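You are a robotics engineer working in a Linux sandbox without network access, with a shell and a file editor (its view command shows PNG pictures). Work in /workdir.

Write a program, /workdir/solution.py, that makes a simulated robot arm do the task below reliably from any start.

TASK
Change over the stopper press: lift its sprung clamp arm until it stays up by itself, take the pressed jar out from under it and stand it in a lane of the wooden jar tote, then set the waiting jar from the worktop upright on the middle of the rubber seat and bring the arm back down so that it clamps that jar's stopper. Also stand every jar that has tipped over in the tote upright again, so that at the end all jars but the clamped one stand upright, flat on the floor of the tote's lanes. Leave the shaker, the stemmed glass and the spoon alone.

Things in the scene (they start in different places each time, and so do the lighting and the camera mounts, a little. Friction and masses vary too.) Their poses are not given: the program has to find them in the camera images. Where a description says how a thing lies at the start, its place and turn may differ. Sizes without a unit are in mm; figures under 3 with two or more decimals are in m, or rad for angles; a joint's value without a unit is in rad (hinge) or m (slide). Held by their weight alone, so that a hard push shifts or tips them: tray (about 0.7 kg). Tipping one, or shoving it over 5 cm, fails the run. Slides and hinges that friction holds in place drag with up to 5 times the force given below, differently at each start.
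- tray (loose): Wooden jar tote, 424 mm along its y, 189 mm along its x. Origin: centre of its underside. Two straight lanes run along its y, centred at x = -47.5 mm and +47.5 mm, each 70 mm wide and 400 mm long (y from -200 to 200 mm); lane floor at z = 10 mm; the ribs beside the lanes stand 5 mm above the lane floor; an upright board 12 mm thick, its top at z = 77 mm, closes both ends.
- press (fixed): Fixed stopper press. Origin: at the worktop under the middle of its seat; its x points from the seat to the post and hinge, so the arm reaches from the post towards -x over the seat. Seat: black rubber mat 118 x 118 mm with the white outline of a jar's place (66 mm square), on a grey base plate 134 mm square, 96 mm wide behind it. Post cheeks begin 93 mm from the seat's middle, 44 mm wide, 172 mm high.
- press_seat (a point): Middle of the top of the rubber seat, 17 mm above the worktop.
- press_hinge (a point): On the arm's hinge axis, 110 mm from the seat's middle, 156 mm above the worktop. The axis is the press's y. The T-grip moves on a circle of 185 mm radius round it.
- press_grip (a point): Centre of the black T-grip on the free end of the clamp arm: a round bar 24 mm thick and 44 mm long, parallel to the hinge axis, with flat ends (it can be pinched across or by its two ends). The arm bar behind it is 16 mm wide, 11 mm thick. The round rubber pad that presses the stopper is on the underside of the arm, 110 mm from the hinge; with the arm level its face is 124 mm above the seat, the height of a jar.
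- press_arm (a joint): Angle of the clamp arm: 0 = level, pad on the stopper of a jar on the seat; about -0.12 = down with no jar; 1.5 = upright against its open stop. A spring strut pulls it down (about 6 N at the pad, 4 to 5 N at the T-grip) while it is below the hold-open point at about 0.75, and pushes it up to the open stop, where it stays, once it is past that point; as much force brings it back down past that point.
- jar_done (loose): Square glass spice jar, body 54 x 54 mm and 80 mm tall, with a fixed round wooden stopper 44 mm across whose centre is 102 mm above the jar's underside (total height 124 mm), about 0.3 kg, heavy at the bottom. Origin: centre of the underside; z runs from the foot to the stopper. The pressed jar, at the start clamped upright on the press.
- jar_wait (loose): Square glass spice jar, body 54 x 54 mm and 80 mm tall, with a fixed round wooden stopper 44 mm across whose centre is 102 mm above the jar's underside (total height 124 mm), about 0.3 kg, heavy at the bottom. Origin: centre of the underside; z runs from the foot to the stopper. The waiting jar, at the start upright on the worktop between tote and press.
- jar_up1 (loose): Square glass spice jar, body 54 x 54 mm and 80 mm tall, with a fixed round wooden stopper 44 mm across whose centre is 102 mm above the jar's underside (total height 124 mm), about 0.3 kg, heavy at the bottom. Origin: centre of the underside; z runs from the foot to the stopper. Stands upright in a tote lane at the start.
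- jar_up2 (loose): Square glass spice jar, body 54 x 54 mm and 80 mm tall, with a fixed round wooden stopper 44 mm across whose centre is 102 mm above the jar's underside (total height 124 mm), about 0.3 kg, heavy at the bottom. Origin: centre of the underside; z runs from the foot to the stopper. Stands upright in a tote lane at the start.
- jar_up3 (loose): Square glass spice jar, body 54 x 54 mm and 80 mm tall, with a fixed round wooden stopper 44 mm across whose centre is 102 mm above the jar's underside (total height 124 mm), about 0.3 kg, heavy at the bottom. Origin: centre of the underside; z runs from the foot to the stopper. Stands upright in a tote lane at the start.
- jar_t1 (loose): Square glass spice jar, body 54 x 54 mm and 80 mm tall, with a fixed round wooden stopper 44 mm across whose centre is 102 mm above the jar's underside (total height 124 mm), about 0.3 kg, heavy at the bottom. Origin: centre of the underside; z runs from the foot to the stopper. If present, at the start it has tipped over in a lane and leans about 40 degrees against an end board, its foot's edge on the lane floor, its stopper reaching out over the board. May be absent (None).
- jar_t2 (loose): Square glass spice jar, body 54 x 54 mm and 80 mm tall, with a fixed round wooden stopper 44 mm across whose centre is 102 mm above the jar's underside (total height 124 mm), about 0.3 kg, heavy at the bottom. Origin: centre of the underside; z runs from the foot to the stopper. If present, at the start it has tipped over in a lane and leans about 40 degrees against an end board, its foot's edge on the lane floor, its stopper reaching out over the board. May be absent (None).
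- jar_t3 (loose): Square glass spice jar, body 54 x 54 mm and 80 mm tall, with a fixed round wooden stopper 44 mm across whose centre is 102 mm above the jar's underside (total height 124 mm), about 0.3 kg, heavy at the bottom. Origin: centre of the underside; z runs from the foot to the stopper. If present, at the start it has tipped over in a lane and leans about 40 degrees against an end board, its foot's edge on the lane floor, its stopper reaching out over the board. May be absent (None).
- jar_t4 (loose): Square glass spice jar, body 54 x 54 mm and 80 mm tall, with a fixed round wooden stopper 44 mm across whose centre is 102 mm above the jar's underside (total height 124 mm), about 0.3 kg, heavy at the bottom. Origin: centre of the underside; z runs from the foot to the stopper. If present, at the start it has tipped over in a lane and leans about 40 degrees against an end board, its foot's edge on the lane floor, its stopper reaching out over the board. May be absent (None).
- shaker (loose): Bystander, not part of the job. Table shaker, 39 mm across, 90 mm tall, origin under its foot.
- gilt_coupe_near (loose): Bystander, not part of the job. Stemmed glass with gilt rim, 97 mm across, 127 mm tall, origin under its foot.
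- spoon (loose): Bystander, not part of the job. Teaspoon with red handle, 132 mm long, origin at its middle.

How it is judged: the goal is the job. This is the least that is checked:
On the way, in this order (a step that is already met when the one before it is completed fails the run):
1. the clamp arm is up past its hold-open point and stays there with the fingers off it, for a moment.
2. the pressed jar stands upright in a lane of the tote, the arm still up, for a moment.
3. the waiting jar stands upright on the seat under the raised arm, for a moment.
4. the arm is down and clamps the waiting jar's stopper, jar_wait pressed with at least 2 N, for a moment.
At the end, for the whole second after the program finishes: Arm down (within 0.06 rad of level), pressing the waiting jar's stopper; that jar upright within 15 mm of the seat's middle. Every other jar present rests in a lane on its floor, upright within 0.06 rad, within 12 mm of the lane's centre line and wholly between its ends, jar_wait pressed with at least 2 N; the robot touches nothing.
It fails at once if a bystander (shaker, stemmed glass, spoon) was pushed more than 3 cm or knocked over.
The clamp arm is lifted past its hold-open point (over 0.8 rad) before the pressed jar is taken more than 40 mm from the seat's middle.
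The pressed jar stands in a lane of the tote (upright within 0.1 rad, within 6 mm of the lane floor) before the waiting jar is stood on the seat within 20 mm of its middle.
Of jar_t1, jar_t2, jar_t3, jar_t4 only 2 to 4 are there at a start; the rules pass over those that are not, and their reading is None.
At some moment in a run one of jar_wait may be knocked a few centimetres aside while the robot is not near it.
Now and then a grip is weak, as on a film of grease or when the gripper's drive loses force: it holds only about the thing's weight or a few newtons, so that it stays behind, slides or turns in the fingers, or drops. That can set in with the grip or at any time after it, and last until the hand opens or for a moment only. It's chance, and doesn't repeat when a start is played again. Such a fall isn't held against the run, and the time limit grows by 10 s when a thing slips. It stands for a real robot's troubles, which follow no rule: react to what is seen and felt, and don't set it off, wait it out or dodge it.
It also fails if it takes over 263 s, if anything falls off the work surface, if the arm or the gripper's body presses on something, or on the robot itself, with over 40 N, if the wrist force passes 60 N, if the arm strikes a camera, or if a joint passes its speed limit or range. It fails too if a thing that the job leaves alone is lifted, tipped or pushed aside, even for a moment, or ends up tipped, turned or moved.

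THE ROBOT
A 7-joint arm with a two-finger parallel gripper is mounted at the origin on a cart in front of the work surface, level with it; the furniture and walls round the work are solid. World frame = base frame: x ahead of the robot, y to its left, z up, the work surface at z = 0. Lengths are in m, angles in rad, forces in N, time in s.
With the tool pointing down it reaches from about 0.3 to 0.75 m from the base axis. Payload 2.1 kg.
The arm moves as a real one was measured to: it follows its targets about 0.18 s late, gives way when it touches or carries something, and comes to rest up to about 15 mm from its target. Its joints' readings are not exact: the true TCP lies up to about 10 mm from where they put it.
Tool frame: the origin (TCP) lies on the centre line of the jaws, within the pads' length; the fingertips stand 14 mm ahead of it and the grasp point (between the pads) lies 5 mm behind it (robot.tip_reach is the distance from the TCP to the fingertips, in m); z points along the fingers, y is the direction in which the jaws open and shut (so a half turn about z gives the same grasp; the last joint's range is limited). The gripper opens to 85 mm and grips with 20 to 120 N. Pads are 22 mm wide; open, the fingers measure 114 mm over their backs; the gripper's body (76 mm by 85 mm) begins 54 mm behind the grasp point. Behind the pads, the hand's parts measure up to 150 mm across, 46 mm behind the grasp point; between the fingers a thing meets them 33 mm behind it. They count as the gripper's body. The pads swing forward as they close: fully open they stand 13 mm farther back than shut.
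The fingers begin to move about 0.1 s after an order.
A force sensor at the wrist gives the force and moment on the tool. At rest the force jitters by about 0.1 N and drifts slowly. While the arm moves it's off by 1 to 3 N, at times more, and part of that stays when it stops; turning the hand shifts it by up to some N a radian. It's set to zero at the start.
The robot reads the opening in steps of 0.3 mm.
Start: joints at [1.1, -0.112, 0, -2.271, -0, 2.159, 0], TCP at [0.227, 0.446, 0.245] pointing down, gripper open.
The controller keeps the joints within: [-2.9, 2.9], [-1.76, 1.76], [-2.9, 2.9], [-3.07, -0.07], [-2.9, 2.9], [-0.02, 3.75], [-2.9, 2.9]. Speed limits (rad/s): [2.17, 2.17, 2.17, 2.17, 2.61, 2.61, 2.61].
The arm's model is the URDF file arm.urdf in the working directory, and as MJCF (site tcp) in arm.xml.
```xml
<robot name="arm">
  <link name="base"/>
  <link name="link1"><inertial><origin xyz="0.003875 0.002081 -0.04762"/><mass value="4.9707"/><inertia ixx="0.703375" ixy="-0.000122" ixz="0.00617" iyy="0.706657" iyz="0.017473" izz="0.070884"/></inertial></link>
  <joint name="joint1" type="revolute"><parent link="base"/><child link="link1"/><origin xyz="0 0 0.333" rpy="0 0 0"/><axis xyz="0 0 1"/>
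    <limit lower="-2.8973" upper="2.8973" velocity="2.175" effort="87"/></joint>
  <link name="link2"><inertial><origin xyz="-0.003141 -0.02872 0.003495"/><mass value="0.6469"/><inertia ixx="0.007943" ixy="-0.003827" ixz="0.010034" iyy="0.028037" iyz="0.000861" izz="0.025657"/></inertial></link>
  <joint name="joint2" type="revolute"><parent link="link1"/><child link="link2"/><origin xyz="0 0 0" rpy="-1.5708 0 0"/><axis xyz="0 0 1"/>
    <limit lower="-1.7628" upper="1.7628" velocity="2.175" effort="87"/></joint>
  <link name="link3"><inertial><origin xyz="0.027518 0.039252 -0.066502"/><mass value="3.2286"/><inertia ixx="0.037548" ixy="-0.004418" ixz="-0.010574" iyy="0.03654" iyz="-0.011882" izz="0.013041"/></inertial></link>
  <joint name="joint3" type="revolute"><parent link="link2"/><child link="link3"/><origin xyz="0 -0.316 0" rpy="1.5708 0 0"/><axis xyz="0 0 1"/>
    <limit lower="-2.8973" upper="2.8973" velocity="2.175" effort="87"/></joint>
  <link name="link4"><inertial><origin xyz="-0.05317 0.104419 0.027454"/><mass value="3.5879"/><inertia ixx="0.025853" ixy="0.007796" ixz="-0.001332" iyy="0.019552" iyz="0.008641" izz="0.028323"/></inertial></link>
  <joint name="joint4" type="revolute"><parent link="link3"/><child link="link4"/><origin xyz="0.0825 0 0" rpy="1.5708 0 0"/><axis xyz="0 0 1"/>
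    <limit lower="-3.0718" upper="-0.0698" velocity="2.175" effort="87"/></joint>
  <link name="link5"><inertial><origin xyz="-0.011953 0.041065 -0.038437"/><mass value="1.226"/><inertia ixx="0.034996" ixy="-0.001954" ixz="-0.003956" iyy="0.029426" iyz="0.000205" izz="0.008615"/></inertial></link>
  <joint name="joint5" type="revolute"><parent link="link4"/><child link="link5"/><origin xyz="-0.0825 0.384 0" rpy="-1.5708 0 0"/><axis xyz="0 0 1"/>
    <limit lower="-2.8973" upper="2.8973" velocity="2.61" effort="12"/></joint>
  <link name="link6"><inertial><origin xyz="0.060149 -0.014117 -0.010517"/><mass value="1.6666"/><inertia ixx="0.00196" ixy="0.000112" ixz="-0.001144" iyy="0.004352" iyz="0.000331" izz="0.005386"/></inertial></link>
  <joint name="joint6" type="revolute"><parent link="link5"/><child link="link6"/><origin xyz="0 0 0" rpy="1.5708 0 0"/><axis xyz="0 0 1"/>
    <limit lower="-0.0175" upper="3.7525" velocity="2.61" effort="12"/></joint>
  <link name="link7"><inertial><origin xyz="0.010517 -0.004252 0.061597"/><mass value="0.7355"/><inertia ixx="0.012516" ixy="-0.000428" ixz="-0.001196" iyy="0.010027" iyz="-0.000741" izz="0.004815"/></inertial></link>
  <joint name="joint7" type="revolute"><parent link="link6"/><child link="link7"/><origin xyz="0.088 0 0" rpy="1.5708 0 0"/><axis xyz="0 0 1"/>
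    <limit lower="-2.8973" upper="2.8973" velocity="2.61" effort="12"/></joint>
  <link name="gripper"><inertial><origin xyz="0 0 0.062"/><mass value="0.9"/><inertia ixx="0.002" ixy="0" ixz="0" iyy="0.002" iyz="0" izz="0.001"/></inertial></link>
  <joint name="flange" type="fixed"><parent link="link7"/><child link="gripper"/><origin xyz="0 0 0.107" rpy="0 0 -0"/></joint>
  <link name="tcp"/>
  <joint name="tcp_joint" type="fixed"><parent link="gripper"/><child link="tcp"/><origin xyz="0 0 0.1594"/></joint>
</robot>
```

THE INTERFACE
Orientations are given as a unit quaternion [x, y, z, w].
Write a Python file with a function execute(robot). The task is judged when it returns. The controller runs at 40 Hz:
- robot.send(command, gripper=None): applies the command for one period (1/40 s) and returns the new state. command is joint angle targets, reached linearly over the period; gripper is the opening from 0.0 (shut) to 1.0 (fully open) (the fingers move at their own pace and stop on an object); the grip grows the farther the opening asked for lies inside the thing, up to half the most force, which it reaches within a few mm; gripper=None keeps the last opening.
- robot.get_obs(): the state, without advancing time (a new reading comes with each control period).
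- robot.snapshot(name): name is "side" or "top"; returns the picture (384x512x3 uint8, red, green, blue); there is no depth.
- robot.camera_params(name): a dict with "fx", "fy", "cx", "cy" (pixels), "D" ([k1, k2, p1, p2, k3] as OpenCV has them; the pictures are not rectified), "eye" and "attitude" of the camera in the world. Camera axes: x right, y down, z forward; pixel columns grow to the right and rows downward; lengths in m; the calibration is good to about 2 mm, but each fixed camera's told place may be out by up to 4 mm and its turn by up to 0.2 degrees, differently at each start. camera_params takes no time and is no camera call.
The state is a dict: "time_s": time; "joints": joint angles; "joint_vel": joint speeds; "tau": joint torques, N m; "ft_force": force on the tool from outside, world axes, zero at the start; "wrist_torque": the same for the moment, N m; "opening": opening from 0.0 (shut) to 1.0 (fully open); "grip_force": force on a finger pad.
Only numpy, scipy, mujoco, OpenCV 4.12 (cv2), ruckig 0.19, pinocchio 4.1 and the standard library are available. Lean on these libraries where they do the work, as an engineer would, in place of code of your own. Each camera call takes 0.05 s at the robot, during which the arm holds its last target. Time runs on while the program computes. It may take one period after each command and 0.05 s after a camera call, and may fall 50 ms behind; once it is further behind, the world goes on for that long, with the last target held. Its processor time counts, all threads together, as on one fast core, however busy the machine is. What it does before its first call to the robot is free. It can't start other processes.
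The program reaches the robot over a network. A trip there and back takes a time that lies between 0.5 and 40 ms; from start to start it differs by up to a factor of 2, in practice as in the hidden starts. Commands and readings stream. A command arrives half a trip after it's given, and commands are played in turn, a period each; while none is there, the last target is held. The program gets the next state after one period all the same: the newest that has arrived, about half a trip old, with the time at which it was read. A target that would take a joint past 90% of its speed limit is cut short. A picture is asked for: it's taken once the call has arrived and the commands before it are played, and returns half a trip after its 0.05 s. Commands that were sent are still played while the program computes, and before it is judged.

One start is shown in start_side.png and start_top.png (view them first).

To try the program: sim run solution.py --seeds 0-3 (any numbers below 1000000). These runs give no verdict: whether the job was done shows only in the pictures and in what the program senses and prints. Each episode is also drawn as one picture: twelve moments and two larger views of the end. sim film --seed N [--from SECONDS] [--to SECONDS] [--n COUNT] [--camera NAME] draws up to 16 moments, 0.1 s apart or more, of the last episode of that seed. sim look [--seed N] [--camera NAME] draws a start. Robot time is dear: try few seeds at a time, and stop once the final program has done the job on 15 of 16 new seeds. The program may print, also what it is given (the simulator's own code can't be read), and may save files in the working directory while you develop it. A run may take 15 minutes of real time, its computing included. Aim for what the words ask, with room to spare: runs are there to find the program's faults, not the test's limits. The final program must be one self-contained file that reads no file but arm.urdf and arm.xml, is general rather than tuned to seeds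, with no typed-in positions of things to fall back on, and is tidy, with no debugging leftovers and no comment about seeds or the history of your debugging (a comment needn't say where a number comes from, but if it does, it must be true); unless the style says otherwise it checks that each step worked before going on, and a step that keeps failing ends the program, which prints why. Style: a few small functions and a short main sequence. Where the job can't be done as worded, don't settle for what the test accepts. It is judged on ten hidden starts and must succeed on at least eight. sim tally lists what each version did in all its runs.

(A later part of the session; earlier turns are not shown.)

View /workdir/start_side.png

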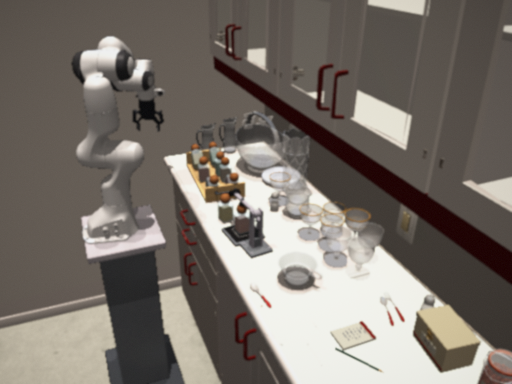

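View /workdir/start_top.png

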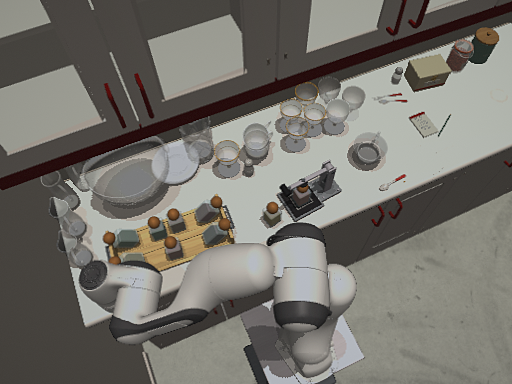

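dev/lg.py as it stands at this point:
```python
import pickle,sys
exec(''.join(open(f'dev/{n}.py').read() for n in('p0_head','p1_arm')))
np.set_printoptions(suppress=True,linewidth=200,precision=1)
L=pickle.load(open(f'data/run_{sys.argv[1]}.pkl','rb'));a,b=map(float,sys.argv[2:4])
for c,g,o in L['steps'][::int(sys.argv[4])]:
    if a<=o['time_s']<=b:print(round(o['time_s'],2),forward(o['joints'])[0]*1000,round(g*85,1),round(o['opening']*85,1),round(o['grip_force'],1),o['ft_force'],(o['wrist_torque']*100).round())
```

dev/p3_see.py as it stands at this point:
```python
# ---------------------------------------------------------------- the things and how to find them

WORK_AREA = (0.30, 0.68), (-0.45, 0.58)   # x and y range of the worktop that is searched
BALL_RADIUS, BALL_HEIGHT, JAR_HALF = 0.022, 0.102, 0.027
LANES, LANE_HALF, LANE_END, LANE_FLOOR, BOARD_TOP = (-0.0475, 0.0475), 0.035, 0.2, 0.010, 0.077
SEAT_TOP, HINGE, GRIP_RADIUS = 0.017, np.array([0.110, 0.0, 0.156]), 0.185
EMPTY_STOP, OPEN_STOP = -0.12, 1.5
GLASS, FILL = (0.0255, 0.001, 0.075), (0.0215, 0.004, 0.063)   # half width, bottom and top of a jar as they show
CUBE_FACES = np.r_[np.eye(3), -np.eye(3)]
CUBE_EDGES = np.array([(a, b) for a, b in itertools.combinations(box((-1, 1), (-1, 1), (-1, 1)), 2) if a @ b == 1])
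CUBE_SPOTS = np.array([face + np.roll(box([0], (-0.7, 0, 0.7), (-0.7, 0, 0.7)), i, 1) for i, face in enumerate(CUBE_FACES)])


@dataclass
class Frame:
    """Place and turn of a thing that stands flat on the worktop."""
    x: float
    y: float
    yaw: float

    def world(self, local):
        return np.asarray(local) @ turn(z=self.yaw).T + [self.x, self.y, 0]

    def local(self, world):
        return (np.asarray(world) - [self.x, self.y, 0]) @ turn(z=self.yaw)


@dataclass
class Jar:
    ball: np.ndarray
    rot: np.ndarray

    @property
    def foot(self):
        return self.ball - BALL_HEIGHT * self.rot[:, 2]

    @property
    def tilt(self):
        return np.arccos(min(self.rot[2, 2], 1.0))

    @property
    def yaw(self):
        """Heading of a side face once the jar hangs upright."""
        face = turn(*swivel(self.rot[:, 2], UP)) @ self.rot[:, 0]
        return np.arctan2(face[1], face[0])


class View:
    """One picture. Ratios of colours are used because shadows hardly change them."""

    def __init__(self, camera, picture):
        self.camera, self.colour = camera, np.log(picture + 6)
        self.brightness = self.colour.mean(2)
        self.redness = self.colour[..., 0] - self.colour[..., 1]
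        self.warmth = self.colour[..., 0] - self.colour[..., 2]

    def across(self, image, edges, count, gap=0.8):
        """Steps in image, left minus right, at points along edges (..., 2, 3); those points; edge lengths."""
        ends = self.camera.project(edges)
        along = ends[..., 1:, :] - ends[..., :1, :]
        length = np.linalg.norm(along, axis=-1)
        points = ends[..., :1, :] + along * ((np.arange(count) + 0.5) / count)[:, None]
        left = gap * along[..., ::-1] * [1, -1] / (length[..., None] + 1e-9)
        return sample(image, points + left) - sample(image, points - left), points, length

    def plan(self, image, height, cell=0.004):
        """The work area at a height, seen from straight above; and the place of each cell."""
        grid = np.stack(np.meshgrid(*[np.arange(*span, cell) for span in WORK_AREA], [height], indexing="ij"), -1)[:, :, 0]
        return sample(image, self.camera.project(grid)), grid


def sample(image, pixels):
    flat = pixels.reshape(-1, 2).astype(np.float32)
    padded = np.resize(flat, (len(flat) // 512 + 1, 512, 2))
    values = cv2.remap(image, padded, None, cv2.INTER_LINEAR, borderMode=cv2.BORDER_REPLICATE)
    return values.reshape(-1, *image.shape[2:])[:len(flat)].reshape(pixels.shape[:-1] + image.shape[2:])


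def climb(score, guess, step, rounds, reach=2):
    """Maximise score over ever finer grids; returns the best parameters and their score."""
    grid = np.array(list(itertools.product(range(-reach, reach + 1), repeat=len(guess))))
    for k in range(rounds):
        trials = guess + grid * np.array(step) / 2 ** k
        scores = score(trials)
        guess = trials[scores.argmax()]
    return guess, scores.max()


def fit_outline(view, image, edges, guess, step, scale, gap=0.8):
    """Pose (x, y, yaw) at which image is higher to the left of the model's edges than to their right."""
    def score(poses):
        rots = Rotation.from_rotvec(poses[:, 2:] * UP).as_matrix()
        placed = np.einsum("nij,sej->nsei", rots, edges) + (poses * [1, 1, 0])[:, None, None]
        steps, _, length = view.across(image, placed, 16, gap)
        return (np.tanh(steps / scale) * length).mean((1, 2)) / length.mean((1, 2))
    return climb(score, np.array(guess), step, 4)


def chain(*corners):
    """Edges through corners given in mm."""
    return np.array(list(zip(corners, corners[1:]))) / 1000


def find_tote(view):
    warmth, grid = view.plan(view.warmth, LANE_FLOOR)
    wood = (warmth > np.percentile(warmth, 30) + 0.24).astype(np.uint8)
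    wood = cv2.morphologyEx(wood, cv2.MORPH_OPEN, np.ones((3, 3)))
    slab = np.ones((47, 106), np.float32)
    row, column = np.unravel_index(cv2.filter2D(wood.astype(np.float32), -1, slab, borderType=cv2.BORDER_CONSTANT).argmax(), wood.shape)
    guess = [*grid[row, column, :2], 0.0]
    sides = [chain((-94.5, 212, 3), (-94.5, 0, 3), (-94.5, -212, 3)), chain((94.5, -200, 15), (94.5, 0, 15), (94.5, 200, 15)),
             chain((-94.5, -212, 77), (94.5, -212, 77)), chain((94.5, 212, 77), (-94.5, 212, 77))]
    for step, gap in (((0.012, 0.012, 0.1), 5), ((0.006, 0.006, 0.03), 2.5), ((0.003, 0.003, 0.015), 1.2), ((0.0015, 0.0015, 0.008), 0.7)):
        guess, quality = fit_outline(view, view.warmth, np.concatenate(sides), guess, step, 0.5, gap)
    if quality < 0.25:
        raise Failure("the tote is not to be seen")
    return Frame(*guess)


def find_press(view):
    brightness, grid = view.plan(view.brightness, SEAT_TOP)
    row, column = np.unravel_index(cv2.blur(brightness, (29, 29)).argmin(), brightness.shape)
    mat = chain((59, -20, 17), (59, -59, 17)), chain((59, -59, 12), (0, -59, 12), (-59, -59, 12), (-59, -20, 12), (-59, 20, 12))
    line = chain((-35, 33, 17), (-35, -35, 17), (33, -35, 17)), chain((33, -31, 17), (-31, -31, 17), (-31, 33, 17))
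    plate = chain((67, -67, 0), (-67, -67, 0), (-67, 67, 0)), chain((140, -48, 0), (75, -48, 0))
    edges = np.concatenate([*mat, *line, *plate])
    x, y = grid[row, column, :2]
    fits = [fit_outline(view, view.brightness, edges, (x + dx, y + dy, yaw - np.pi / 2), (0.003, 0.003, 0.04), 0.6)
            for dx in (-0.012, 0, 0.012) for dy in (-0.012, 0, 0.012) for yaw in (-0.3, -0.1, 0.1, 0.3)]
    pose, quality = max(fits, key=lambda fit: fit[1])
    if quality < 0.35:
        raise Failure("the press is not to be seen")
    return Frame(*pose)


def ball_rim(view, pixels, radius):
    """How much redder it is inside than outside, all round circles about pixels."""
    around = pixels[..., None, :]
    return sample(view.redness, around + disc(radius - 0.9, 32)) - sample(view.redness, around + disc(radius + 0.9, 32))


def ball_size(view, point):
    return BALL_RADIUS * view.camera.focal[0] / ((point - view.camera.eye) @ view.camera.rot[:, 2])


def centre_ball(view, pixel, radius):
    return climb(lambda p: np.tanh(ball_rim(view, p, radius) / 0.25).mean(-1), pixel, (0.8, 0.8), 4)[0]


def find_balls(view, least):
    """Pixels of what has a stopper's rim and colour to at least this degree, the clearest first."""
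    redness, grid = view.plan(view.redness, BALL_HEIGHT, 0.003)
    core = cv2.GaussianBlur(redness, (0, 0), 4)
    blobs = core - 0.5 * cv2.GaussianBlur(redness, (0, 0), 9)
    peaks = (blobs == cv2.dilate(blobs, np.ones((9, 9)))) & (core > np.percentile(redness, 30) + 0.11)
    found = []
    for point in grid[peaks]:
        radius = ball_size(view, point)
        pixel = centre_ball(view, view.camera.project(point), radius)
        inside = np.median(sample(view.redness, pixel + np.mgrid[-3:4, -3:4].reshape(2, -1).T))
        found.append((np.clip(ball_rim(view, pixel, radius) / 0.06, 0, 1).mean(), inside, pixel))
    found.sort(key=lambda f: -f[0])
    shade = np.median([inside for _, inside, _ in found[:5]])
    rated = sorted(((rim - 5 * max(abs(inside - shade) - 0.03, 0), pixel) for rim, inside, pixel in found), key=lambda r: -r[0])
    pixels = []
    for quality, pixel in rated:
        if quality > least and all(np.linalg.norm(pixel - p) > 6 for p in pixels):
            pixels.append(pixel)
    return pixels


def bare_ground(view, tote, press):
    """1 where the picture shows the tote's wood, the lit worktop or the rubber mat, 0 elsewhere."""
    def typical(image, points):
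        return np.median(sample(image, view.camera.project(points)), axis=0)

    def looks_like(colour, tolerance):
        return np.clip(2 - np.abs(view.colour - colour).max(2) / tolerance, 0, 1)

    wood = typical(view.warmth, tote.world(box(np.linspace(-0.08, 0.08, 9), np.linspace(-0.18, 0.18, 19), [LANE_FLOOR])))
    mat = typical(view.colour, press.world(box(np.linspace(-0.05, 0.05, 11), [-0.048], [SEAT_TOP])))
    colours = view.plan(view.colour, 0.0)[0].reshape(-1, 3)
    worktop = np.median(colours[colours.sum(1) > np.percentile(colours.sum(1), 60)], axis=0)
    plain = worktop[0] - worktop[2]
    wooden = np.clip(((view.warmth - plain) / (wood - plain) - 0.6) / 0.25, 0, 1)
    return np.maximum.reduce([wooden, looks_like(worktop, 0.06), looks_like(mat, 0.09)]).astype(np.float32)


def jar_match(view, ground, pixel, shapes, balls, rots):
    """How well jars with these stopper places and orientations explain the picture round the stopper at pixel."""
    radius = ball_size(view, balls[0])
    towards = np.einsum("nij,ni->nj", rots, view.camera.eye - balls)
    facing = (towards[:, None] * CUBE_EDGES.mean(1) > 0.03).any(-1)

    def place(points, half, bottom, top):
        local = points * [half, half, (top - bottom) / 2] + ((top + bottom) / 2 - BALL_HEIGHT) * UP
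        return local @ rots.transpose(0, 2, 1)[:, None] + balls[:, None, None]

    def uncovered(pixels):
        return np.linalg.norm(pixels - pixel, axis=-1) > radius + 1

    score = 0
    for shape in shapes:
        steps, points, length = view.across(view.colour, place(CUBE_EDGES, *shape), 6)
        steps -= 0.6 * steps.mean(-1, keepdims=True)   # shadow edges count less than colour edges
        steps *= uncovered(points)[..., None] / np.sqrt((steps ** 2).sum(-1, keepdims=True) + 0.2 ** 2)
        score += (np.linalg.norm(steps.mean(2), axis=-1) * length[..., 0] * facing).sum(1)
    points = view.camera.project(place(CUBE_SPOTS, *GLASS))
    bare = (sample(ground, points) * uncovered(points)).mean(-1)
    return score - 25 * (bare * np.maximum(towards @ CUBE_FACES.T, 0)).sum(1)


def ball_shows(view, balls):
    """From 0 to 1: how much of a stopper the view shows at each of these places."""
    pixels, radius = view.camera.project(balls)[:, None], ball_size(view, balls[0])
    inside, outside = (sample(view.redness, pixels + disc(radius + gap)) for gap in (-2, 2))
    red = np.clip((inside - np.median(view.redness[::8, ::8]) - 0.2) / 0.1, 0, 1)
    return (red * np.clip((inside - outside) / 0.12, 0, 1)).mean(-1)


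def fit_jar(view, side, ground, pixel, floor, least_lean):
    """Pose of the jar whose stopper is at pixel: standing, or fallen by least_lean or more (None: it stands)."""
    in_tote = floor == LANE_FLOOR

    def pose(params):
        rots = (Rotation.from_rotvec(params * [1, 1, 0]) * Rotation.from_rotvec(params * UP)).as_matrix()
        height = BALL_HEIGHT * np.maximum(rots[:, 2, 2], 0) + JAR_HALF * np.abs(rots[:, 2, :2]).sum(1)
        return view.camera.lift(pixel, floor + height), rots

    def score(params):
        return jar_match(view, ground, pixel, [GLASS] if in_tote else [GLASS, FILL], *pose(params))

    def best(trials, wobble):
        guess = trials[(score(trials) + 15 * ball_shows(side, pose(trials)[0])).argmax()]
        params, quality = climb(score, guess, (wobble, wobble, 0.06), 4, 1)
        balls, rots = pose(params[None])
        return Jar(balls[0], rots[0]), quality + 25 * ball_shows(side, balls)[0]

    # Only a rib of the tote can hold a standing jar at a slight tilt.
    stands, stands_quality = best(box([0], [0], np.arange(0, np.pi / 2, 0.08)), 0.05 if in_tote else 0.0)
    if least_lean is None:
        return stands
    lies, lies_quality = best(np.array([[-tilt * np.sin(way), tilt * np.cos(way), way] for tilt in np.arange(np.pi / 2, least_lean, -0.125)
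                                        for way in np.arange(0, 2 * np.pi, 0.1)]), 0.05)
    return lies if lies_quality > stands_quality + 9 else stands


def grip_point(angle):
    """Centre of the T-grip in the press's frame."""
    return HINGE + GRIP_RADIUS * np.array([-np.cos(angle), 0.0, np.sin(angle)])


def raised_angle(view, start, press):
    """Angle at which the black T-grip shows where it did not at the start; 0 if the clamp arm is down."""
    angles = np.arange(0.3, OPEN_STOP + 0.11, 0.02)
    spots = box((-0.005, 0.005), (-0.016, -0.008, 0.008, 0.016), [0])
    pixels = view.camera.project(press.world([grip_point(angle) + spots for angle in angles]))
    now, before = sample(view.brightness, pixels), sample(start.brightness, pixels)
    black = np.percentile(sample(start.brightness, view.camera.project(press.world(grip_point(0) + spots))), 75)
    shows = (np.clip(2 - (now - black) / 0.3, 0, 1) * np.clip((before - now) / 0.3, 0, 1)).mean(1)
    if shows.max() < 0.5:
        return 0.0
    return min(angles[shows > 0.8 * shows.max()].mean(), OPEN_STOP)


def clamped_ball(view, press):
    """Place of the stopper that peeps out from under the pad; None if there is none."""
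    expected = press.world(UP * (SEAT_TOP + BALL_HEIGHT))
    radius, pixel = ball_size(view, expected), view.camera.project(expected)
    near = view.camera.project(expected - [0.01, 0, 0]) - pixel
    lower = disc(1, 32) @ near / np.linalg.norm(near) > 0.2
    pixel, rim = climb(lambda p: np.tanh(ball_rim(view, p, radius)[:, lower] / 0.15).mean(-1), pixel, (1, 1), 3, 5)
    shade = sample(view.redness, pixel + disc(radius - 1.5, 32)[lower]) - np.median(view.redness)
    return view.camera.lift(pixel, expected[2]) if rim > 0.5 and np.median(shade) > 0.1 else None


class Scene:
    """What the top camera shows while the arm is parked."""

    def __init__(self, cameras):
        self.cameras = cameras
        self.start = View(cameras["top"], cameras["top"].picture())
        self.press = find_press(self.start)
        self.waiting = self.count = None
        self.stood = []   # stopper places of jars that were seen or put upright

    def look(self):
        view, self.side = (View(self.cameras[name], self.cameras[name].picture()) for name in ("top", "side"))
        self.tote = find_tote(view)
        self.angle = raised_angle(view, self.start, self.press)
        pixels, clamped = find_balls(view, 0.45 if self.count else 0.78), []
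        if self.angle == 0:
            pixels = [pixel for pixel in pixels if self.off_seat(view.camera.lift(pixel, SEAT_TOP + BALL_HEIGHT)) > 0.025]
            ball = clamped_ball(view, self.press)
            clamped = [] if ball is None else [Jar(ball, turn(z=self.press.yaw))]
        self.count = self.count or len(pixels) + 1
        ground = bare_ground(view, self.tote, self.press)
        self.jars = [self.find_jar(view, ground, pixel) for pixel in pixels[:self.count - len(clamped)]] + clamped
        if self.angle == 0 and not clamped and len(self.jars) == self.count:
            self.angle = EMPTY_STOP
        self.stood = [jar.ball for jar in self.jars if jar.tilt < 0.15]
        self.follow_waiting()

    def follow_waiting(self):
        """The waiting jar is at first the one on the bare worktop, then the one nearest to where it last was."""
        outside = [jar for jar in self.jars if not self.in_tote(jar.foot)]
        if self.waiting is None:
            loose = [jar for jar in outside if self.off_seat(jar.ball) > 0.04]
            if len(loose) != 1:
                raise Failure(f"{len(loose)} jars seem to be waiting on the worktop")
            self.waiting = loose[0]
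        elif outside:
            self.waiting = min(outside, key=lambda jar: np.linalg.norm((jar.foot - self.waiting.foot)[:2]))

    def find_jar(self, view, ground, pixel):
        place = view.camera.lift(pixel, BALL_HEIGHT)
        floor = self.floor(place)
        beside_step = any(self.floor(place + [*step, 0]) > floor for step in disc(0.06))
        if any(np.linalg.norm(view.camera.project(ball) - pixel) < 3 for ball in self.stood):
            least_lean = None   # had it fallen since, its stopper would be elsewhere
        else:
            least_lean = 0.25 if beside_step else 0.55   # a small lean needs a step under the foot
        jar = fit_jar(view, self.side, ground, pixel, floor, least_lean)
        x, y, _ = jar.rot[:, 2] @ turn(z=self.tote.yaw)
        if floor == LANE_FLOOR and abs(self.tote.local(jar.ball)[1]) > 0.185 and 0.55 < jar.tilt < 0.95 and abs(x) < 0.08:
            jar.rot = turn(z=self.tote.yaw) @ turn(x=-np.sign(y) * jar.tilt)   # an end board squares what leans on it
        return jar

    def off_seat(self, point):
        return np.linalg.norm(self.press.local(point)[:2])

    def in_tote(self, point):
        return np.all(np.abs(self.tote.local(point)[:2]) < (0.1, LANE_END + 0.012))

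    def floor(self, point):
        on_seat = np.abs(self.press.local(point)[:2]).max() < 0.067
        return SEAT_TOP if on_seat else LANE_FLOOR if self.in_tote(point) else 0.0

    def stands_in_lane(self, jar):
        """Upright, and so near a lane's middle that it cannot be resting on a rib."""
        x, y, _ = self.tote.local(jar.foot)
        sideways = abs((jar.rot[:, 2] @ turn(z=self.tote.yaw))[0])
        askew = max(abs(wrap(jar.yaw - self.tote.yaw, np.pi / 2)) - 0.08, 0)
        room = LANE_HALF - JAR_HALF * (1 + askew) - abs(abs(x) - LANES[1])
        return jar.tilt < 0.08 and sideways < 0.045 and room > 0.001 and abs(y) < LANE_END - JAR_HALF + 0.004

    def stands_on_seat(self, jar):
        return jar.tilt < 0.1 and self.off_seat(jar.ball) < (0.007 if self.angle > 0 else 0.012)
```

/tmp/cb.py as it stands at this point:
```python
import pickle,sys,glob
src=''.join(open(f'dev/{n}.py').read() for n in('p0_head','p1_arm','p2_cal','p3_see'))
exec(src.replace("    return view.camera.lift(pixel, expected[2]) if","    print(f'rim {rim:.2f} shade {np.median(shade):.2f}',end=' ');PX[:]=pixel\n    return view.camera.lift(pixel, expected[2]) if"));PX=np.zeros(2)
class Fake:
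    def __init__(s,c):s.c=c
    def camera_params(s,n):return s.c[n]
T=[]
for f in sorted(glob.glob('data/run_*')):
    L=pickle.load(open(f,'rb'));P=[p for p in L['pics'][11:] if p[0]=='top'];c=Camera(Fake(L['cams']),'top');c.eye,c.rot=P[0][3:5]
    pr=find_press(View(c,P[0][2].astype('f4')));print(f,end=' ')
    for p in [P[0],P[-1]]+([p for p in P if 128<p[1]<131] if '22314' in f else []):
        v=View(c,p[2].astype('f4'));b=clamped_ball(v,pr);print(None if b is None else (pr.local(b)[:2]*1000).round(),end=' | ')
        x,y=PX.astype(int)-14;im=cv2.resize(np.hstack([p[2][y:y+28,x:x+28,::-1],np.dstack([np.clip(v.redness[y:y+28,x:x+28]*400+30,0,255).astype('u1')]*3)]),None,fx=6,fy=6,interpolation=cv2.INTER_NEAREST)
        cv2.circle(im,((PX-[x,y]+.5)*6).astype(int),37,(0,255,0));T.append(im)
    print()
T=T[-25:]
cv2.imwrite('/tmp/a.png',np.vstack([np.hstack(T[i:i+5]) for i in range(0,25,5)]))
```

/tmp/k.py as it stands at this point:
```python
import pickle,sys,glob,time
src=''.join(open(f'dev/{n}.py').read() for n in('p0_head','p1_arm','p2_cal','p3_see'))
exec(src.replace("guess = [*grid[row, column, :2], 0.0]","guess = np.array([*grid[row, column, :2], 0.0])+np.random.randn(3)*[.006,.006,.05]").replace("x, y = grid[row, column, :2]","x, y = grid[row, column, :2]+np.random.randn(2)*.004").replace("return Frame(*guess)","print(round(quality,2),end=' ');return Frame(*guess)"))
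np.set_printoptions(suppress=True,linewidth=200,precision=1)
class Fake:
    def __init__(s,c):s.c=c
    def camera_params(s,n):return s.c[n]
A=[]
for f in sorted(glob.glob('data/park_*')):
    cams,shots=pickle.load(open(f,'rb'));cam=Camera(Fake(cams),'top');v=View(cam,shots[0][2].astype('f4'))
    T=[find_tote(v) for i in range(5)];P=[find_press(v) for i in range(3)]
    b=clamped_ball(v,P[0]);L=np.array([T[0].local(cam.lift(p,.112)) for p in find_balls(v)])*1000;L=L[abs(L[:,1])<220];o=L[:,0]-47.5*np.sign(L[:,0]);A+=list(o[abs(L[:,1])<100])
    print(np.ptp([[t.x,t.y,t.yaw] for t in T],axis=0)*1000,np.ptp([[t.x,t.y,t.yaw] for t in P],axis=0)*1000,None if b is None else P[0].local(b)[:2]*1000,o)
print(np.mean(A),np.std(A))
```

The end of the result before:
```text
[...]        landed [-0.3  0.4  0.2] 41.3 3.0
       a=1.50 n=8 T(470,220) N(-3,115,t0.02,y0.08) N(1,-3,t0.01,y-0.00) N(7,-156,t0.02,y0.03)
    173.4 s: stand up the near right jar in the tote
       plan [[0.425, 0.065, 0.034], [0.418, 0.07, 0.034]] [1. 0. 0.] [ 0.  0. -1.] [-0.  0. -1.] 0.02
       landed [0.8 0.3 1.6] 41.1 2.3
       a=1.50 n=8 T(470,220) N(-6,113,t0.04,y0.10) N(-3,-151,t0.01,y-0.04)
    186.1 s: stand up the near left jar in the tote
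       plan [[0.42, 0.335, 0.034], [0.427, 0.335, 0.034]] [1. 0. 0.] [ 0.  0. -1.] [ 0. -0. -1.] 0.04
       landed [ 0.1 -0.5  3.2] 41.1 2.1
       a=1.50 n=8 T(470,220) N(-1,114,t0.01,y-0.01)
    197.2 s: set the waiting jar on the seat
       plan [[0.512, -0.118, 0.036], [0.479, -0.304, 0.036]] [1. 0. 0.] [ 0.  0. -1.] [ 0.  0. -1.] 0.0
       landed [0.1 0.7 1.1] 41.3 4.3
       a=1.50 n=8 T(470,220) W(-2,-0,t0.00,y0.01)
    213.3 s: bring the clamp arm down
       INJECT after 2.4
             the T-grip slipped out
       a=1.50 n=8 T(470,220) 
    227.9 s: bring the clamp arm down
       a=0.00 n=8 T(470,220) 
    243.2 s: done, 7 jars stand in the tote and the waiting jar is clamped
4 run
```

```bash
cd /workdir; python - <<'E'
import pickle,numpy as np,cv2
np.set_printoptions(suppress=True,linewidth=200,precision=2)
for k in(21462,22728,19346,21197):
    L=pickle.load(open(f'data/run_{k}.pkl','rb'));S=L['steps'];v=np.array([abs(o['joint_vel'])/np.array([2.17]*4+[2.61]*3) for c,g,o in S]);i=v.max(1).argmax();j=v[i].argmax()
    print(k,S[i][2]['time_s'],j,v[i],np.array([s[0][j] for s in S[i-16:i+2]]))
T=[]
for k,t in((21462,117),(21462,127),(22728,115.8),(21197,155.5)):
    P=pickle.load(open(f'data/run_{k}.pkl','rb'))['pics'];g=lambda n:min((p for p in P if p[0]==n),key=lambda p:abs(p[1]-t))[2][...,::-1]
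    T.append(np.vstack([cv2.resize(g('top')[165:275,195:305],None,fx=4.5,fy=4.5,interpolation=cv2.INTER_CUBIC),cv2.resize(g('side')[140:250,175:285],None,fx=4.5,fy=4.5,interpolation=cv2.INTER_CUBIC)]))
cv2.imwrite('/tmp/a.png',np.hstack(T))
E
python dev/lg.py 22728 117.3 121 4
```

View /tmp/a.png

```text
21462 123.6167 4 [0.23 0.3  0.   0.11 0.91 0.18 0.73] [0.95 0.88 0.8  0.72 0.63 0.54 0.46 0.39 0.33 0.29 0.26 0.24 0.22 0.2  0.18 0.17 0.16 0.15]
22728 26.9833 4 [0.1  0.03 0.   0.   0.83 0.   0.79] [ 0.48  0.45  0.4   0.36  0.31  0.26  0.21  0.16  0.1   0.05 -0.01 -0.06 -0.12 -0.17 -0.22 -0.26 -0.31 -0.34]
19346 42.9417 4 [0.04 0.02 0.   0.04 0.91 0.12 0.82] [ 0.11  0.04 -0.03 -0.1  -0.18 -0.26 -0.33 -0.4  -0.47 -0.53 -0.58 -0.63 -0.67 -0.71 -0.75 -0.78 -0.81 -0.83]
21197 26.8917 6 [0.14 0.03 0.   0.   0.71 0.   0.73] [-1.92 -1.88 -1.84 -1.8  -1.76 -1.71 -1.67 -1.62 -1.57 -1.52 -1.47 -1.43 -1.38 -1.34 -1.3  -1.25 -1.22 -1.18]
117.39 [346.1 223.  285. ] 66.0 66.0 0.0 [2.2 1.2 1.1] [ -3. -18.  -2.]
117.49 [371.8 177.2 276. ] 66.0 66.0 0.0 [3.1 0.6 0.4] [-12. -15.  -2.]
117.59 [388.4 135.  265.6] 66.0 66.0 0.0 [ 1.7 -0.2  0.3] [-17. -11.  -4.]
117.69 [397.7  99.1 254.2] 66.0 66.0 0.0 [ 2.1 -0.7  1.1] [-20.  -5.  -3.]
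117.79 [401.7  71.1 242. ] 66.0 66.0 0.0 [-1.4 -3.1 -0.1] [-21.  -2.  -2.]
117.89 [402.5  50.8 229.7] 66.0 66.0 0.0 [ 0.2 -1.4 -0.4] [-18.   5.  -0.]
117.99 [401.4  37.5 217.9] 66.0 66.0 0.0 [-0.3 -0.5  0.1] [-15.   7.  -1.]
118.09 [399.4  29.5 207.3] 66.0 66.0 0.0 [0.  0.6 0.5] [-13.   7.  -2.]
118.19 [397.3  25.3 198.4] 66.0 66.0 0.0 [-0.8  0.8  0.2] [-9.  9. -2.]
118.29 [395.4  23.4 191.6] 66.0 66.0 0.0 [-0.2  0.3  0.1] [-6.  9.  1.]
118.39 [394.   22.7 186.9] 66.0 66.0 0.0 [0.2 0.2 0.2] [-3. 12.  1.]
118.49 [393.1  22.5 184.3] 66.0 66.0 0.0 [-0.5  0.9  0.3] [-3. 10. -1.]
118.59 [393.   22.5 183.5] 66.0 66.0 0.0 [-0.6  0.4  0.3] [-5. 11. -1.]
118.69 [393.2  22.8 183.4] 66.0 66.0 0.0 [-0.3  0.6  0.5] [-4.  9.  1.]
118.79 [393.1  23.4 183.1] 66.0 66.0 0.0 [-0.2  0.7  0.5] [-2. 11. -1.]
118.89 [393.7  23.7 182.9] 66.0 66.0 0.0 [-0.3  0.6  0.8] [-2.  8.  0.]
118.99 [394.7  23.7 181.9] 66.0 66.0 0.0 [-0.6  0.8  0.9] [ 0.  8. -2.]
119.09 [395.9  23.3 179.4] 66.0 66.0 0.0 [-0.4  0.8  0.6] [-2. 10. -1.]
119.19 [397.9  23.  175.4] 66.0 66.0 0.0 [-0.4  1.3  0.6] [0. 6. 0.]
119.29 [399.3  22.7 168.8] 66.0 66.0 0.0 [-0.2  0.7  0.1] [-3.  7. -1.]
119.39 [399.5  22.6 159.6] 66.0 66.0 0.0 [-0.2  1.8  0.7] [-2.  8. -2.]
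119.49 [399.4  22.7 148.6] 66.0 66.0 0.0 [0.  1.  1.7] [ 0.  8. -0.]
119.59 [399.4  22.8 136.4] 66.0 66.0 0.0 [-0.1  0.   0.7] [ 1. 10.  1.]
119.69 [399.5  22.9 123.4] 66.0 66.0 0.0 [ 0.   0.1 -0.2] [-2.  8. -2.]
119.79 [399.6  23.  110.2] 66.0 66.0 0.0 [-0.1  1.1  0.6] [0. 8. 1.]
119.89 [399.7  23.2  97.3] 66.0 66.0 0.0 [-0.4  0.9  0.5] [-1.  9. -0.]
119.99 [400.5  23.1  86.6] 66.0 66.0 30.7 [-20.7   0.7  54.2] [-178.  545.  -68.]
120.09 [402.7  22.6  87.3] 66.0 66.0 9.7 [-7.   0.6 19.7] [-77. 191. -24.]
120.19 [402.8  22.6  87.6] 66.0 66.0 4.2 [-3.   1.   8.9] [-30.  79.  -7.]
120.29 [402.8  22.6  87.3] 66.0 66.0 9.3 [-6.7  0.5 18.9] [-72. 170. -20.]
120.39 [402.8  22.6  87.3] 66.0 66.0 9.3 [-6.6  0.6 18.8] [-71. 172. -20.]
120.49 [402.8  22.6  87.3] 66.0 66.0 9.3 [-6.7  0.5 18.9] [-72. 172. -20.]
120.59 [402.8  22.6  87.3] 66.0 66.0 9.3 [-6.7  0.5 18.9] [-74. 172. -20.]
120.69 [402.8  22.6  87.3] 66.0 66.0 9.3 [-6.6  0.5 18.8] [-73. 174. -21.]
120.79 [402.8  22.6  87.3] 66.0 66.0 9.3 [-6.7  0.5 18.8] [-70. 170. -20.]
120.89 [402.7  22.6  87.6] 66.0 66.0 5.1 [-3.4  1.  10.6] [-31.  93.  -9.]
120.99 [402.4  22.6  88.1] 66.0 66.0 0.0 [ 0.1  0.9 -0.1] [-0.  3.  1.]
```

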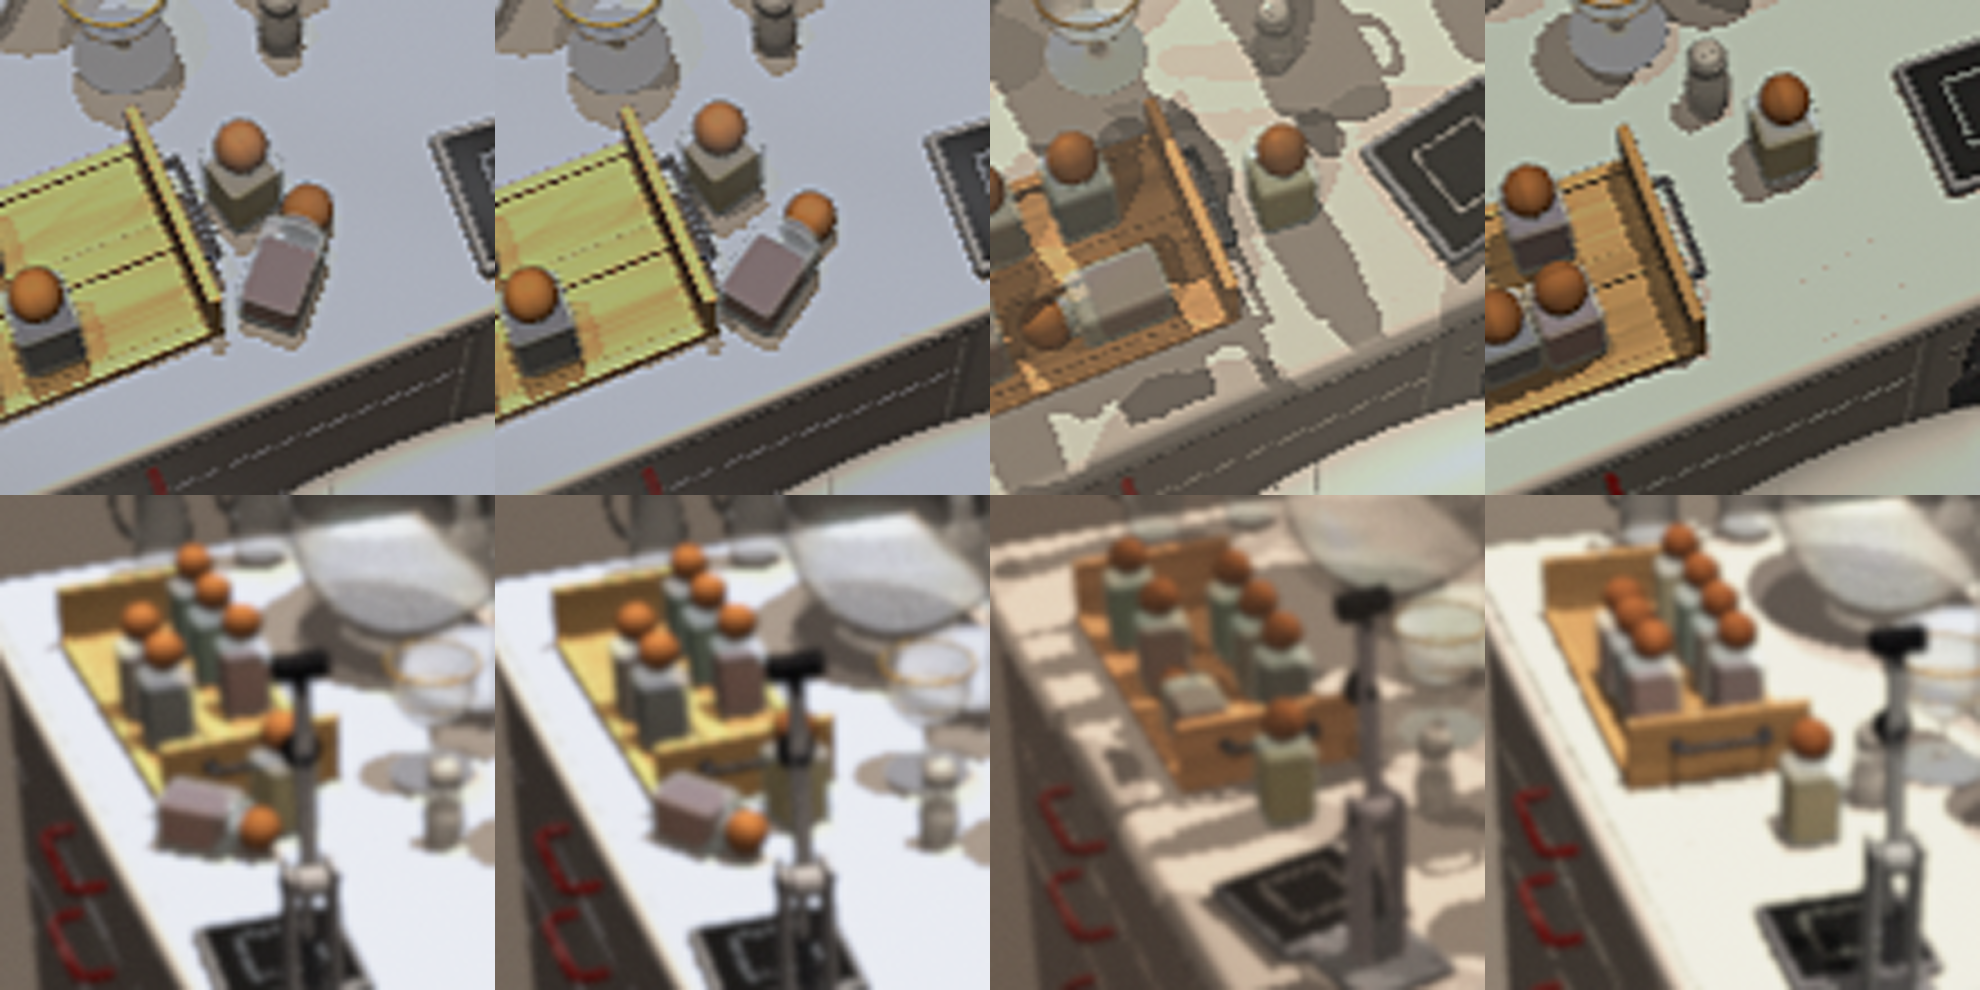

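```bash
cd /workdir; cat > /tmp/b.py <<'E'
import pickle,sys,glob
src=''.join(open(f'dev/{n}.py').read() for n in('p0_head','p1_arm','p2_cal','p3_see'))
exec(src.replace("    rated = sorted(","    print(round(shade,2),[(round(float(a),2),round(float(b),2),c.round().tolist()) for a,b,c in found[:14]])\n    rated = sorted("))
class Fake:
    def __init__(s,c):s.c=c
    def camera_params(s,n):return s.c[n]
L=pickle.load(open('data/run_22728.pkl','rb'));p=min((p for p in L['pics'] if p[0]=='top'),key=lambda p:abs(p[1]-115.8));c=Camera(Fake(L['cams']),'top')
v=View(c,p[2].astype('f4'));print(np.round(find_balls(v,.45)))
cv2.imwrite('/tmp/a.png',cv2.resize(np.vstack([p[2][190:280,120:280,::-1],np.dstack([np.clip(v.redness[190:280,120:280]*600-20,0,255).astype('u1')]*3)]),None,fx=7,fy=7,interpolation=cv2.INTER_NEAREST))
E
python /tmp/b.py
```

View /tmp/a.png

```text
0.36 [(1.0, 0.37, [188.0, 234.0]), (1.0, 0.37, [156.0, 247.0]), (1.0, 0.34, [260.0, 198.0]), (1.0, 0.35, [213.0, 200.0]), (1.0, 0.36, [192.0, 207.0]), (1.0, 0.36, [169.0, 215.0]), (0.67, 0.29, [151.0, 267.0]), (0.66, 0.29, [241.0, 233.0]), (0.63, 0.3, [176.0, 258.0]), (0.59, 0.19, [225.0, 239.0]), (0.54, 0.26, [159.0, 225.0]), (0.5, 0.28, [204.0, 215.0]), (0.45, 0.25, [175.0, 238.0]), (0.43, 0.35, [206.0, 237.0])]
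[[188. 234.]
 [156. 247.]
 [260. 198.]
 [213. 200.]
 [192. 207.]
 [169. 215.]
 [241. 233.]
 [176. 258.]
 [151. 267.]]
```

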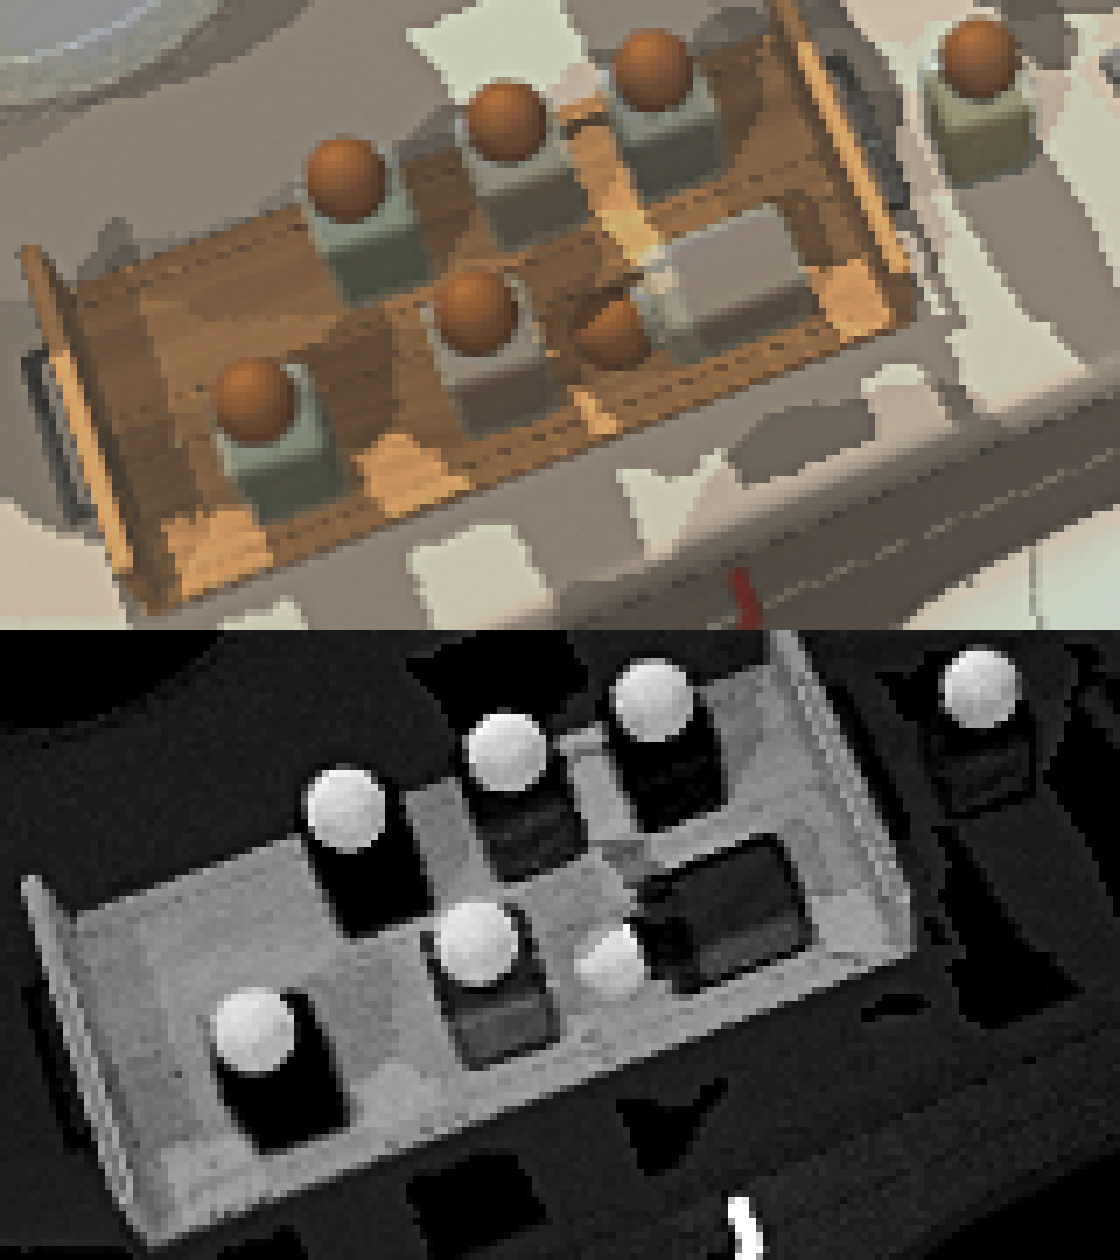

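```bash
cd /workdir; python - <<'E'
exec(open('dev/ed.py').read())
f='dev/p3_see.py'
between(f,"def centre_ball","def find_balls",'''def centre_ball(view, pixel, radius):
    def score(pixels):
        rim = ball_rim(view, pixels, radius)
        return (np.tanh(rim / 0.04) + 0.6 * np.tanh(rim / 0.3)).mean(-1)   # faint against wood, strong elsewhere
    return climb(score, pixel, (0.8, 0.8), 4, 3)[0]


''')
sub(f,("radius) / 0.06, 0, 1)","radius) / 0.04, 0, 1)"),("rim - 5 * max(abs(inside - shade) - 0.03, 0)","rim - 6 * max(abs(inside - shade) - 0.025, 0)"))
E
python /tmp/b.py; cat > /tmp/b2.py <<'E'
import pickle,sys,glob
src=''.join(open(f'dev/{n}.py').read() for n in('p0_head','p1_arm','p2_cal','p3_see'))
exec(src.replace("pixels.append(pixel)","pixels.append(pixel);Q.append(quality)"))
class Fake:
    def __init__(s,c):s.c=c
    def camera_params(s,n):return s.c[n]
for f in sorted(glob.glob('data/run_*')):
    L=pickle.load(open(f,'rb'));P=[p for p in L['pics'][11:] if p[0]=='top'];c=Camera(Fake(L['cams']),'top');c.eye,c.rot=P[0][3:5];o=[]
    v0=View(c,P[0][2].astype('f4'));pr=find_press(v0);n=None
    for p in P[1:]:
        Q=[];v=View(c,p[2].astype('f4'));B=find_balls(v,0);down=raised_angle(v,v0,pr)==0
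        Q=[q for q,b in zip(Q,B) if not down or np.linalg.norm(pr.local(c.lift(b,.119))[:2])>.025]+[0,0]
        n=n or sum(q>.78 for q in Q)+1;o.append((Q[n-down-1],Q[n-down]))
    o=np.array(o);print(f[-9:-4],n,o[0].round(2),'worst true',o[:,0].min().round(2),'best false',o[:,1].max().round(2))
E
python /tmp/b2.py
```

```text
0.36 [(1.0, 0.37, [188.0, 234.0]), (1.0, 0.37, [156.0, 247.0]), (1.0, 0.34, [260.0, 198.0]), (1.0, 0.35, [213.0, 200.0]), (1.0, 0.36, [192.0, 207.0]), (1.0, 0.36, [169.0, 215.0]), (0.84, 0.28, [150.0, 268.0]), (0.78, 0.3, [176.0, 258.0]), (0.75, 0.29, [241.0, 233.0]), (0.65, 0.28, [204.0, 214.0]), (0.65, 0.24, [225.0, 239.0]), (0.59, 0.33, [205.0, 238.0]), (0.57, 0.26, [230.0, 212.0]), (0.56, 0.26, [160.0, 225.0])]
[[188. 234.]
 [156. 247.]
 [260. 198.]
 [213. 200.]
 [192. 207.]
 [169. 215.]
 [205. 238.]
 [176. 258.]
 [150. 268.]
 [241. 233.]]
19346 9 [1.   0.11] worst true 1.0 best false 0.18
19664 7 [0.99 0.34] worst true 0.99 best false 0.35
20053 9 [1. 0.] worst true 0.97 best false 0.0
20113 9 [1.   0.22] worst true 0.97 best false 0.22
20409 7 [1. 0.] worst true 1.0 best false 0.0
20490 7 [1.  0.1] worst true 1.0 best false 0.1
20554 7 [1.   0.19] worst true 0.87 best false 0.19
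20788 9 [1. 0.] worst true 1.0 best false 0.0
20917 8 [1. 0.] worst true 1.0 best false 0.0
20970 8 [1.   0.07] worst true 1.0 best false 0.07
20987 9 [1. 0.] worst true 1.0 best false 0.0
21098 7 [1. 0.] worst true 1.0 best false 0.0
21197 8 [1. 0.] worst true 1.0 best false 0.0
21334 8 [1.   0.16] worst true 0.99 best false 0.16
21443 7 [1.   0.11] worst true 1.0 best false 0.12
21462 7 [0.9 0. ] worst true 0.76 best false 0.0
21789 8 [1. 0.] worst true 1.0 best false 0.0
22258 8 [1. 0.] worst true 0.86 best false 0.0
22314 8 [0.96 0.54] worst true 0.92 best false 0.54
22728 7 [0.94 0.69] worst true 0.57 best false 0.69
```

```bash
cd /workdir; python - <<'E'
exec(open('dev/ed.py').read())
f='dev/p3_see.py'
between(f,"def centre_ball","def bare_ground",'''def find_balls(view, least):
    """Pixels of what has a stopper's rim and colour to at least this degree, the clearest first."""
    redness, grid = view.plan(view.redness, BALL_HEIGHT, 0.003)
    core = cv2.GaussianBlur(redness, (0, 0), 3)
    blobs = core - 0.5 * cv2.GaussianBlur(redness, (0, 0), 9)
    peaks = (blobs == cv2.dilate(blobs, np.ones((9, 9)))) & (core > np.percentile(redness, 30) + 0.11)
    radius = ball_size(view, grid.mean((0, 1)))
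    candidates = view.camera.project(grid[peaks])
    roundest = np.argsort(-np.tanh(ball_rim(view, candidates, radius) / 0.1).mean(1))[:5]
    shade = np.median(sample(view.redness, candidates[roundest, None] + disc(3)))

    def rate(pixels, radius):
        def coloured(ring):
            return np.clip((0.09 - np.abs(sample(view.redness, pixels[:, None] + disc(ring, 32)) - shade)) / 0.05, 0, 1)

        rim = ball_rim(view, pixels, radius)
        shows = 0.75 * np.tanh(rim / 0.035) + 0.25 * np.tanh(rim / 0.2)   # faint against wood, strong elsewhere
        return (shows * coloured(radius - 2)).mean(1) * coloured(2.5).mean(1)

    rated = [climb(lambda pixels: rate(pixels, ball_size(view, point)), pixel, (0.8, 0.8), 4, 3)
             for point, pixel in zip(grid[peaks], candidates)]
    found = []
    for pixel, quality in sorted(rated, key=lambda r: -r[1]):
        if quality > least and all(np.linalg.norm(pixel - other) > 6 for other in found):
            found.append(pixel)
    return found


''')
E
sed -i 's/"pixels.append(pixel)","pixels.append(pixel);/"found.append(pixel)","found.append(pixel);/; s/q>.78/q>.55/' /tmp/b2.py; python /tmp/b2.py; sed -i 's/^exec(src.replace.*/exec(src)/' /tmp/b.py; python /tmp/b.py;  sed -i 's/find_balls(v)/find_balls(v,.55)/; s/for i in range(5)/for i in range(1)/; s/for i in range(3)/for i in range(1)/' /tmp/k.py; python /tmp/k.py | cut -c28-
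```

```text
19346 9 [0.94 0.  ] worst true 0.9 best false 0.0
19664 7 [0.9 0. ] worst true 0.87 best false 0.0
20053 9 [0.67 0.  ] worst true 0.67 best false 0.0
20113 9 [0.85 0.  ] worst true 0.73 best false 0.0
20409 7 [0.97 0.  ] worst true 0.97 best false 0.0
20490 7 [0.78 0.  ] worst true 0.62 best false 0.0
20554 7 [0.91 0.  ] worst true 0.62 best false 0.0
20788 9 [0.94 0.  ] worst true 0.94 best false 0.01
20917 8 [0.98 0.  ] worst true 0.98 best false 0.0
20970 8 [0.95 0.  ] worst true 0.93 best false 0.0
20987 9 [0.96 0.  ] worst true 0.95 best false 0.0
21098 7 [0.98 0.  ] worst true 0.97 best false 0.0
21197 8 [0.97 0.  ] worst true 0.96 best false 0.0
21334 8 [0.92 0.  ] worst true 0.88 best false 0.0
21443 7 [0.96 0.  ] worst true 0.95 best false 0.0
21462 7 [0.72 0.  ] worst true 0.33 best false 0.0
21789 8 [0.96 0.  ] worst true 0.96 best false 0.0
22258 8 [0.96 0.  ] worst true 0.45 best false 0.0
22314 8 [0.8  0.08] worst true 0.7 best false 0.08
22728 7 [0.72 0.3 ] worst true 0.36 best false 0.3
[[188. 234.]
 [156. 246.]
 [168. 215.]
 [191. 206.]
 [212. 199.]
 [259. 197.]]
[3.4 0.9] [ 4.3 -1.8  4.7 -1.6 -0.7]
[2.8 5.5] [-3.8  2.8 -1.4  2.7  1.8 -4.4 -2.7]
[4.9 6. ] [ 1.  -0.5 -4.5 -7.  -0.9 -3.9  0.2]
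[ 0.6 -2.7] [-2.9  1.9 -6.1 -7.1  1.1]
[5.3 3.8] [-1.2 -0.2 -3.5 -1.3  2.8]
0.1 3.6] [ 1.8 -1.7 -5.7 -2.4 -1.4]
[4.9 5.2] [ 0.  -3.1 -5.3 -7.8 -6.4 -2.2 -0.7]
[-1.4 -0.3] [ 0.9  0.1 -1.9 -5.7 -0.4 -7.7]
[1.2 1.7] [ -0.6  -1.1  -5.8  -7.5  -3.2 -10.4  -3.1]
-3.7  1.3] [-1.3  3.  -7.3 -2.3 -4.1]
[-3.7  2.6] [-1.3  3.5 -0.7 -2.6  1.8]
[1.4 3. ] [-2.4  0.2 -5.4 -5.6 -5.1 -3.2]
[3.8 2.1] [-1.   3.9  1.5 -8.2 -1.1]
[4.4 3.9] [-4.5 -2.8 -1.1 -1.4 -6.2]
[-3.6  3.4] [-0.1  0.6  0.4 -4.2 -4. ]
[2.6 1.3] [ 1.8 -3.4 -2.5 -6.3 -6.  -0.4]
[2.8 1.6] [ 1.1 -0.9 -3.3 -5.2 -7.9  1. ]
[ 3.6 -1.1] [ 2.8  6.4  1.3 -0.8 -4.2 -0.3]
-0.8  0.4] [ 2.7 -2.5 -1.2 -4.3 -6.8]
[2.8 0.4] [-2.2 -3.6 -8.4 -5.9 -7.   2.3 -3.5]
0090812206
```

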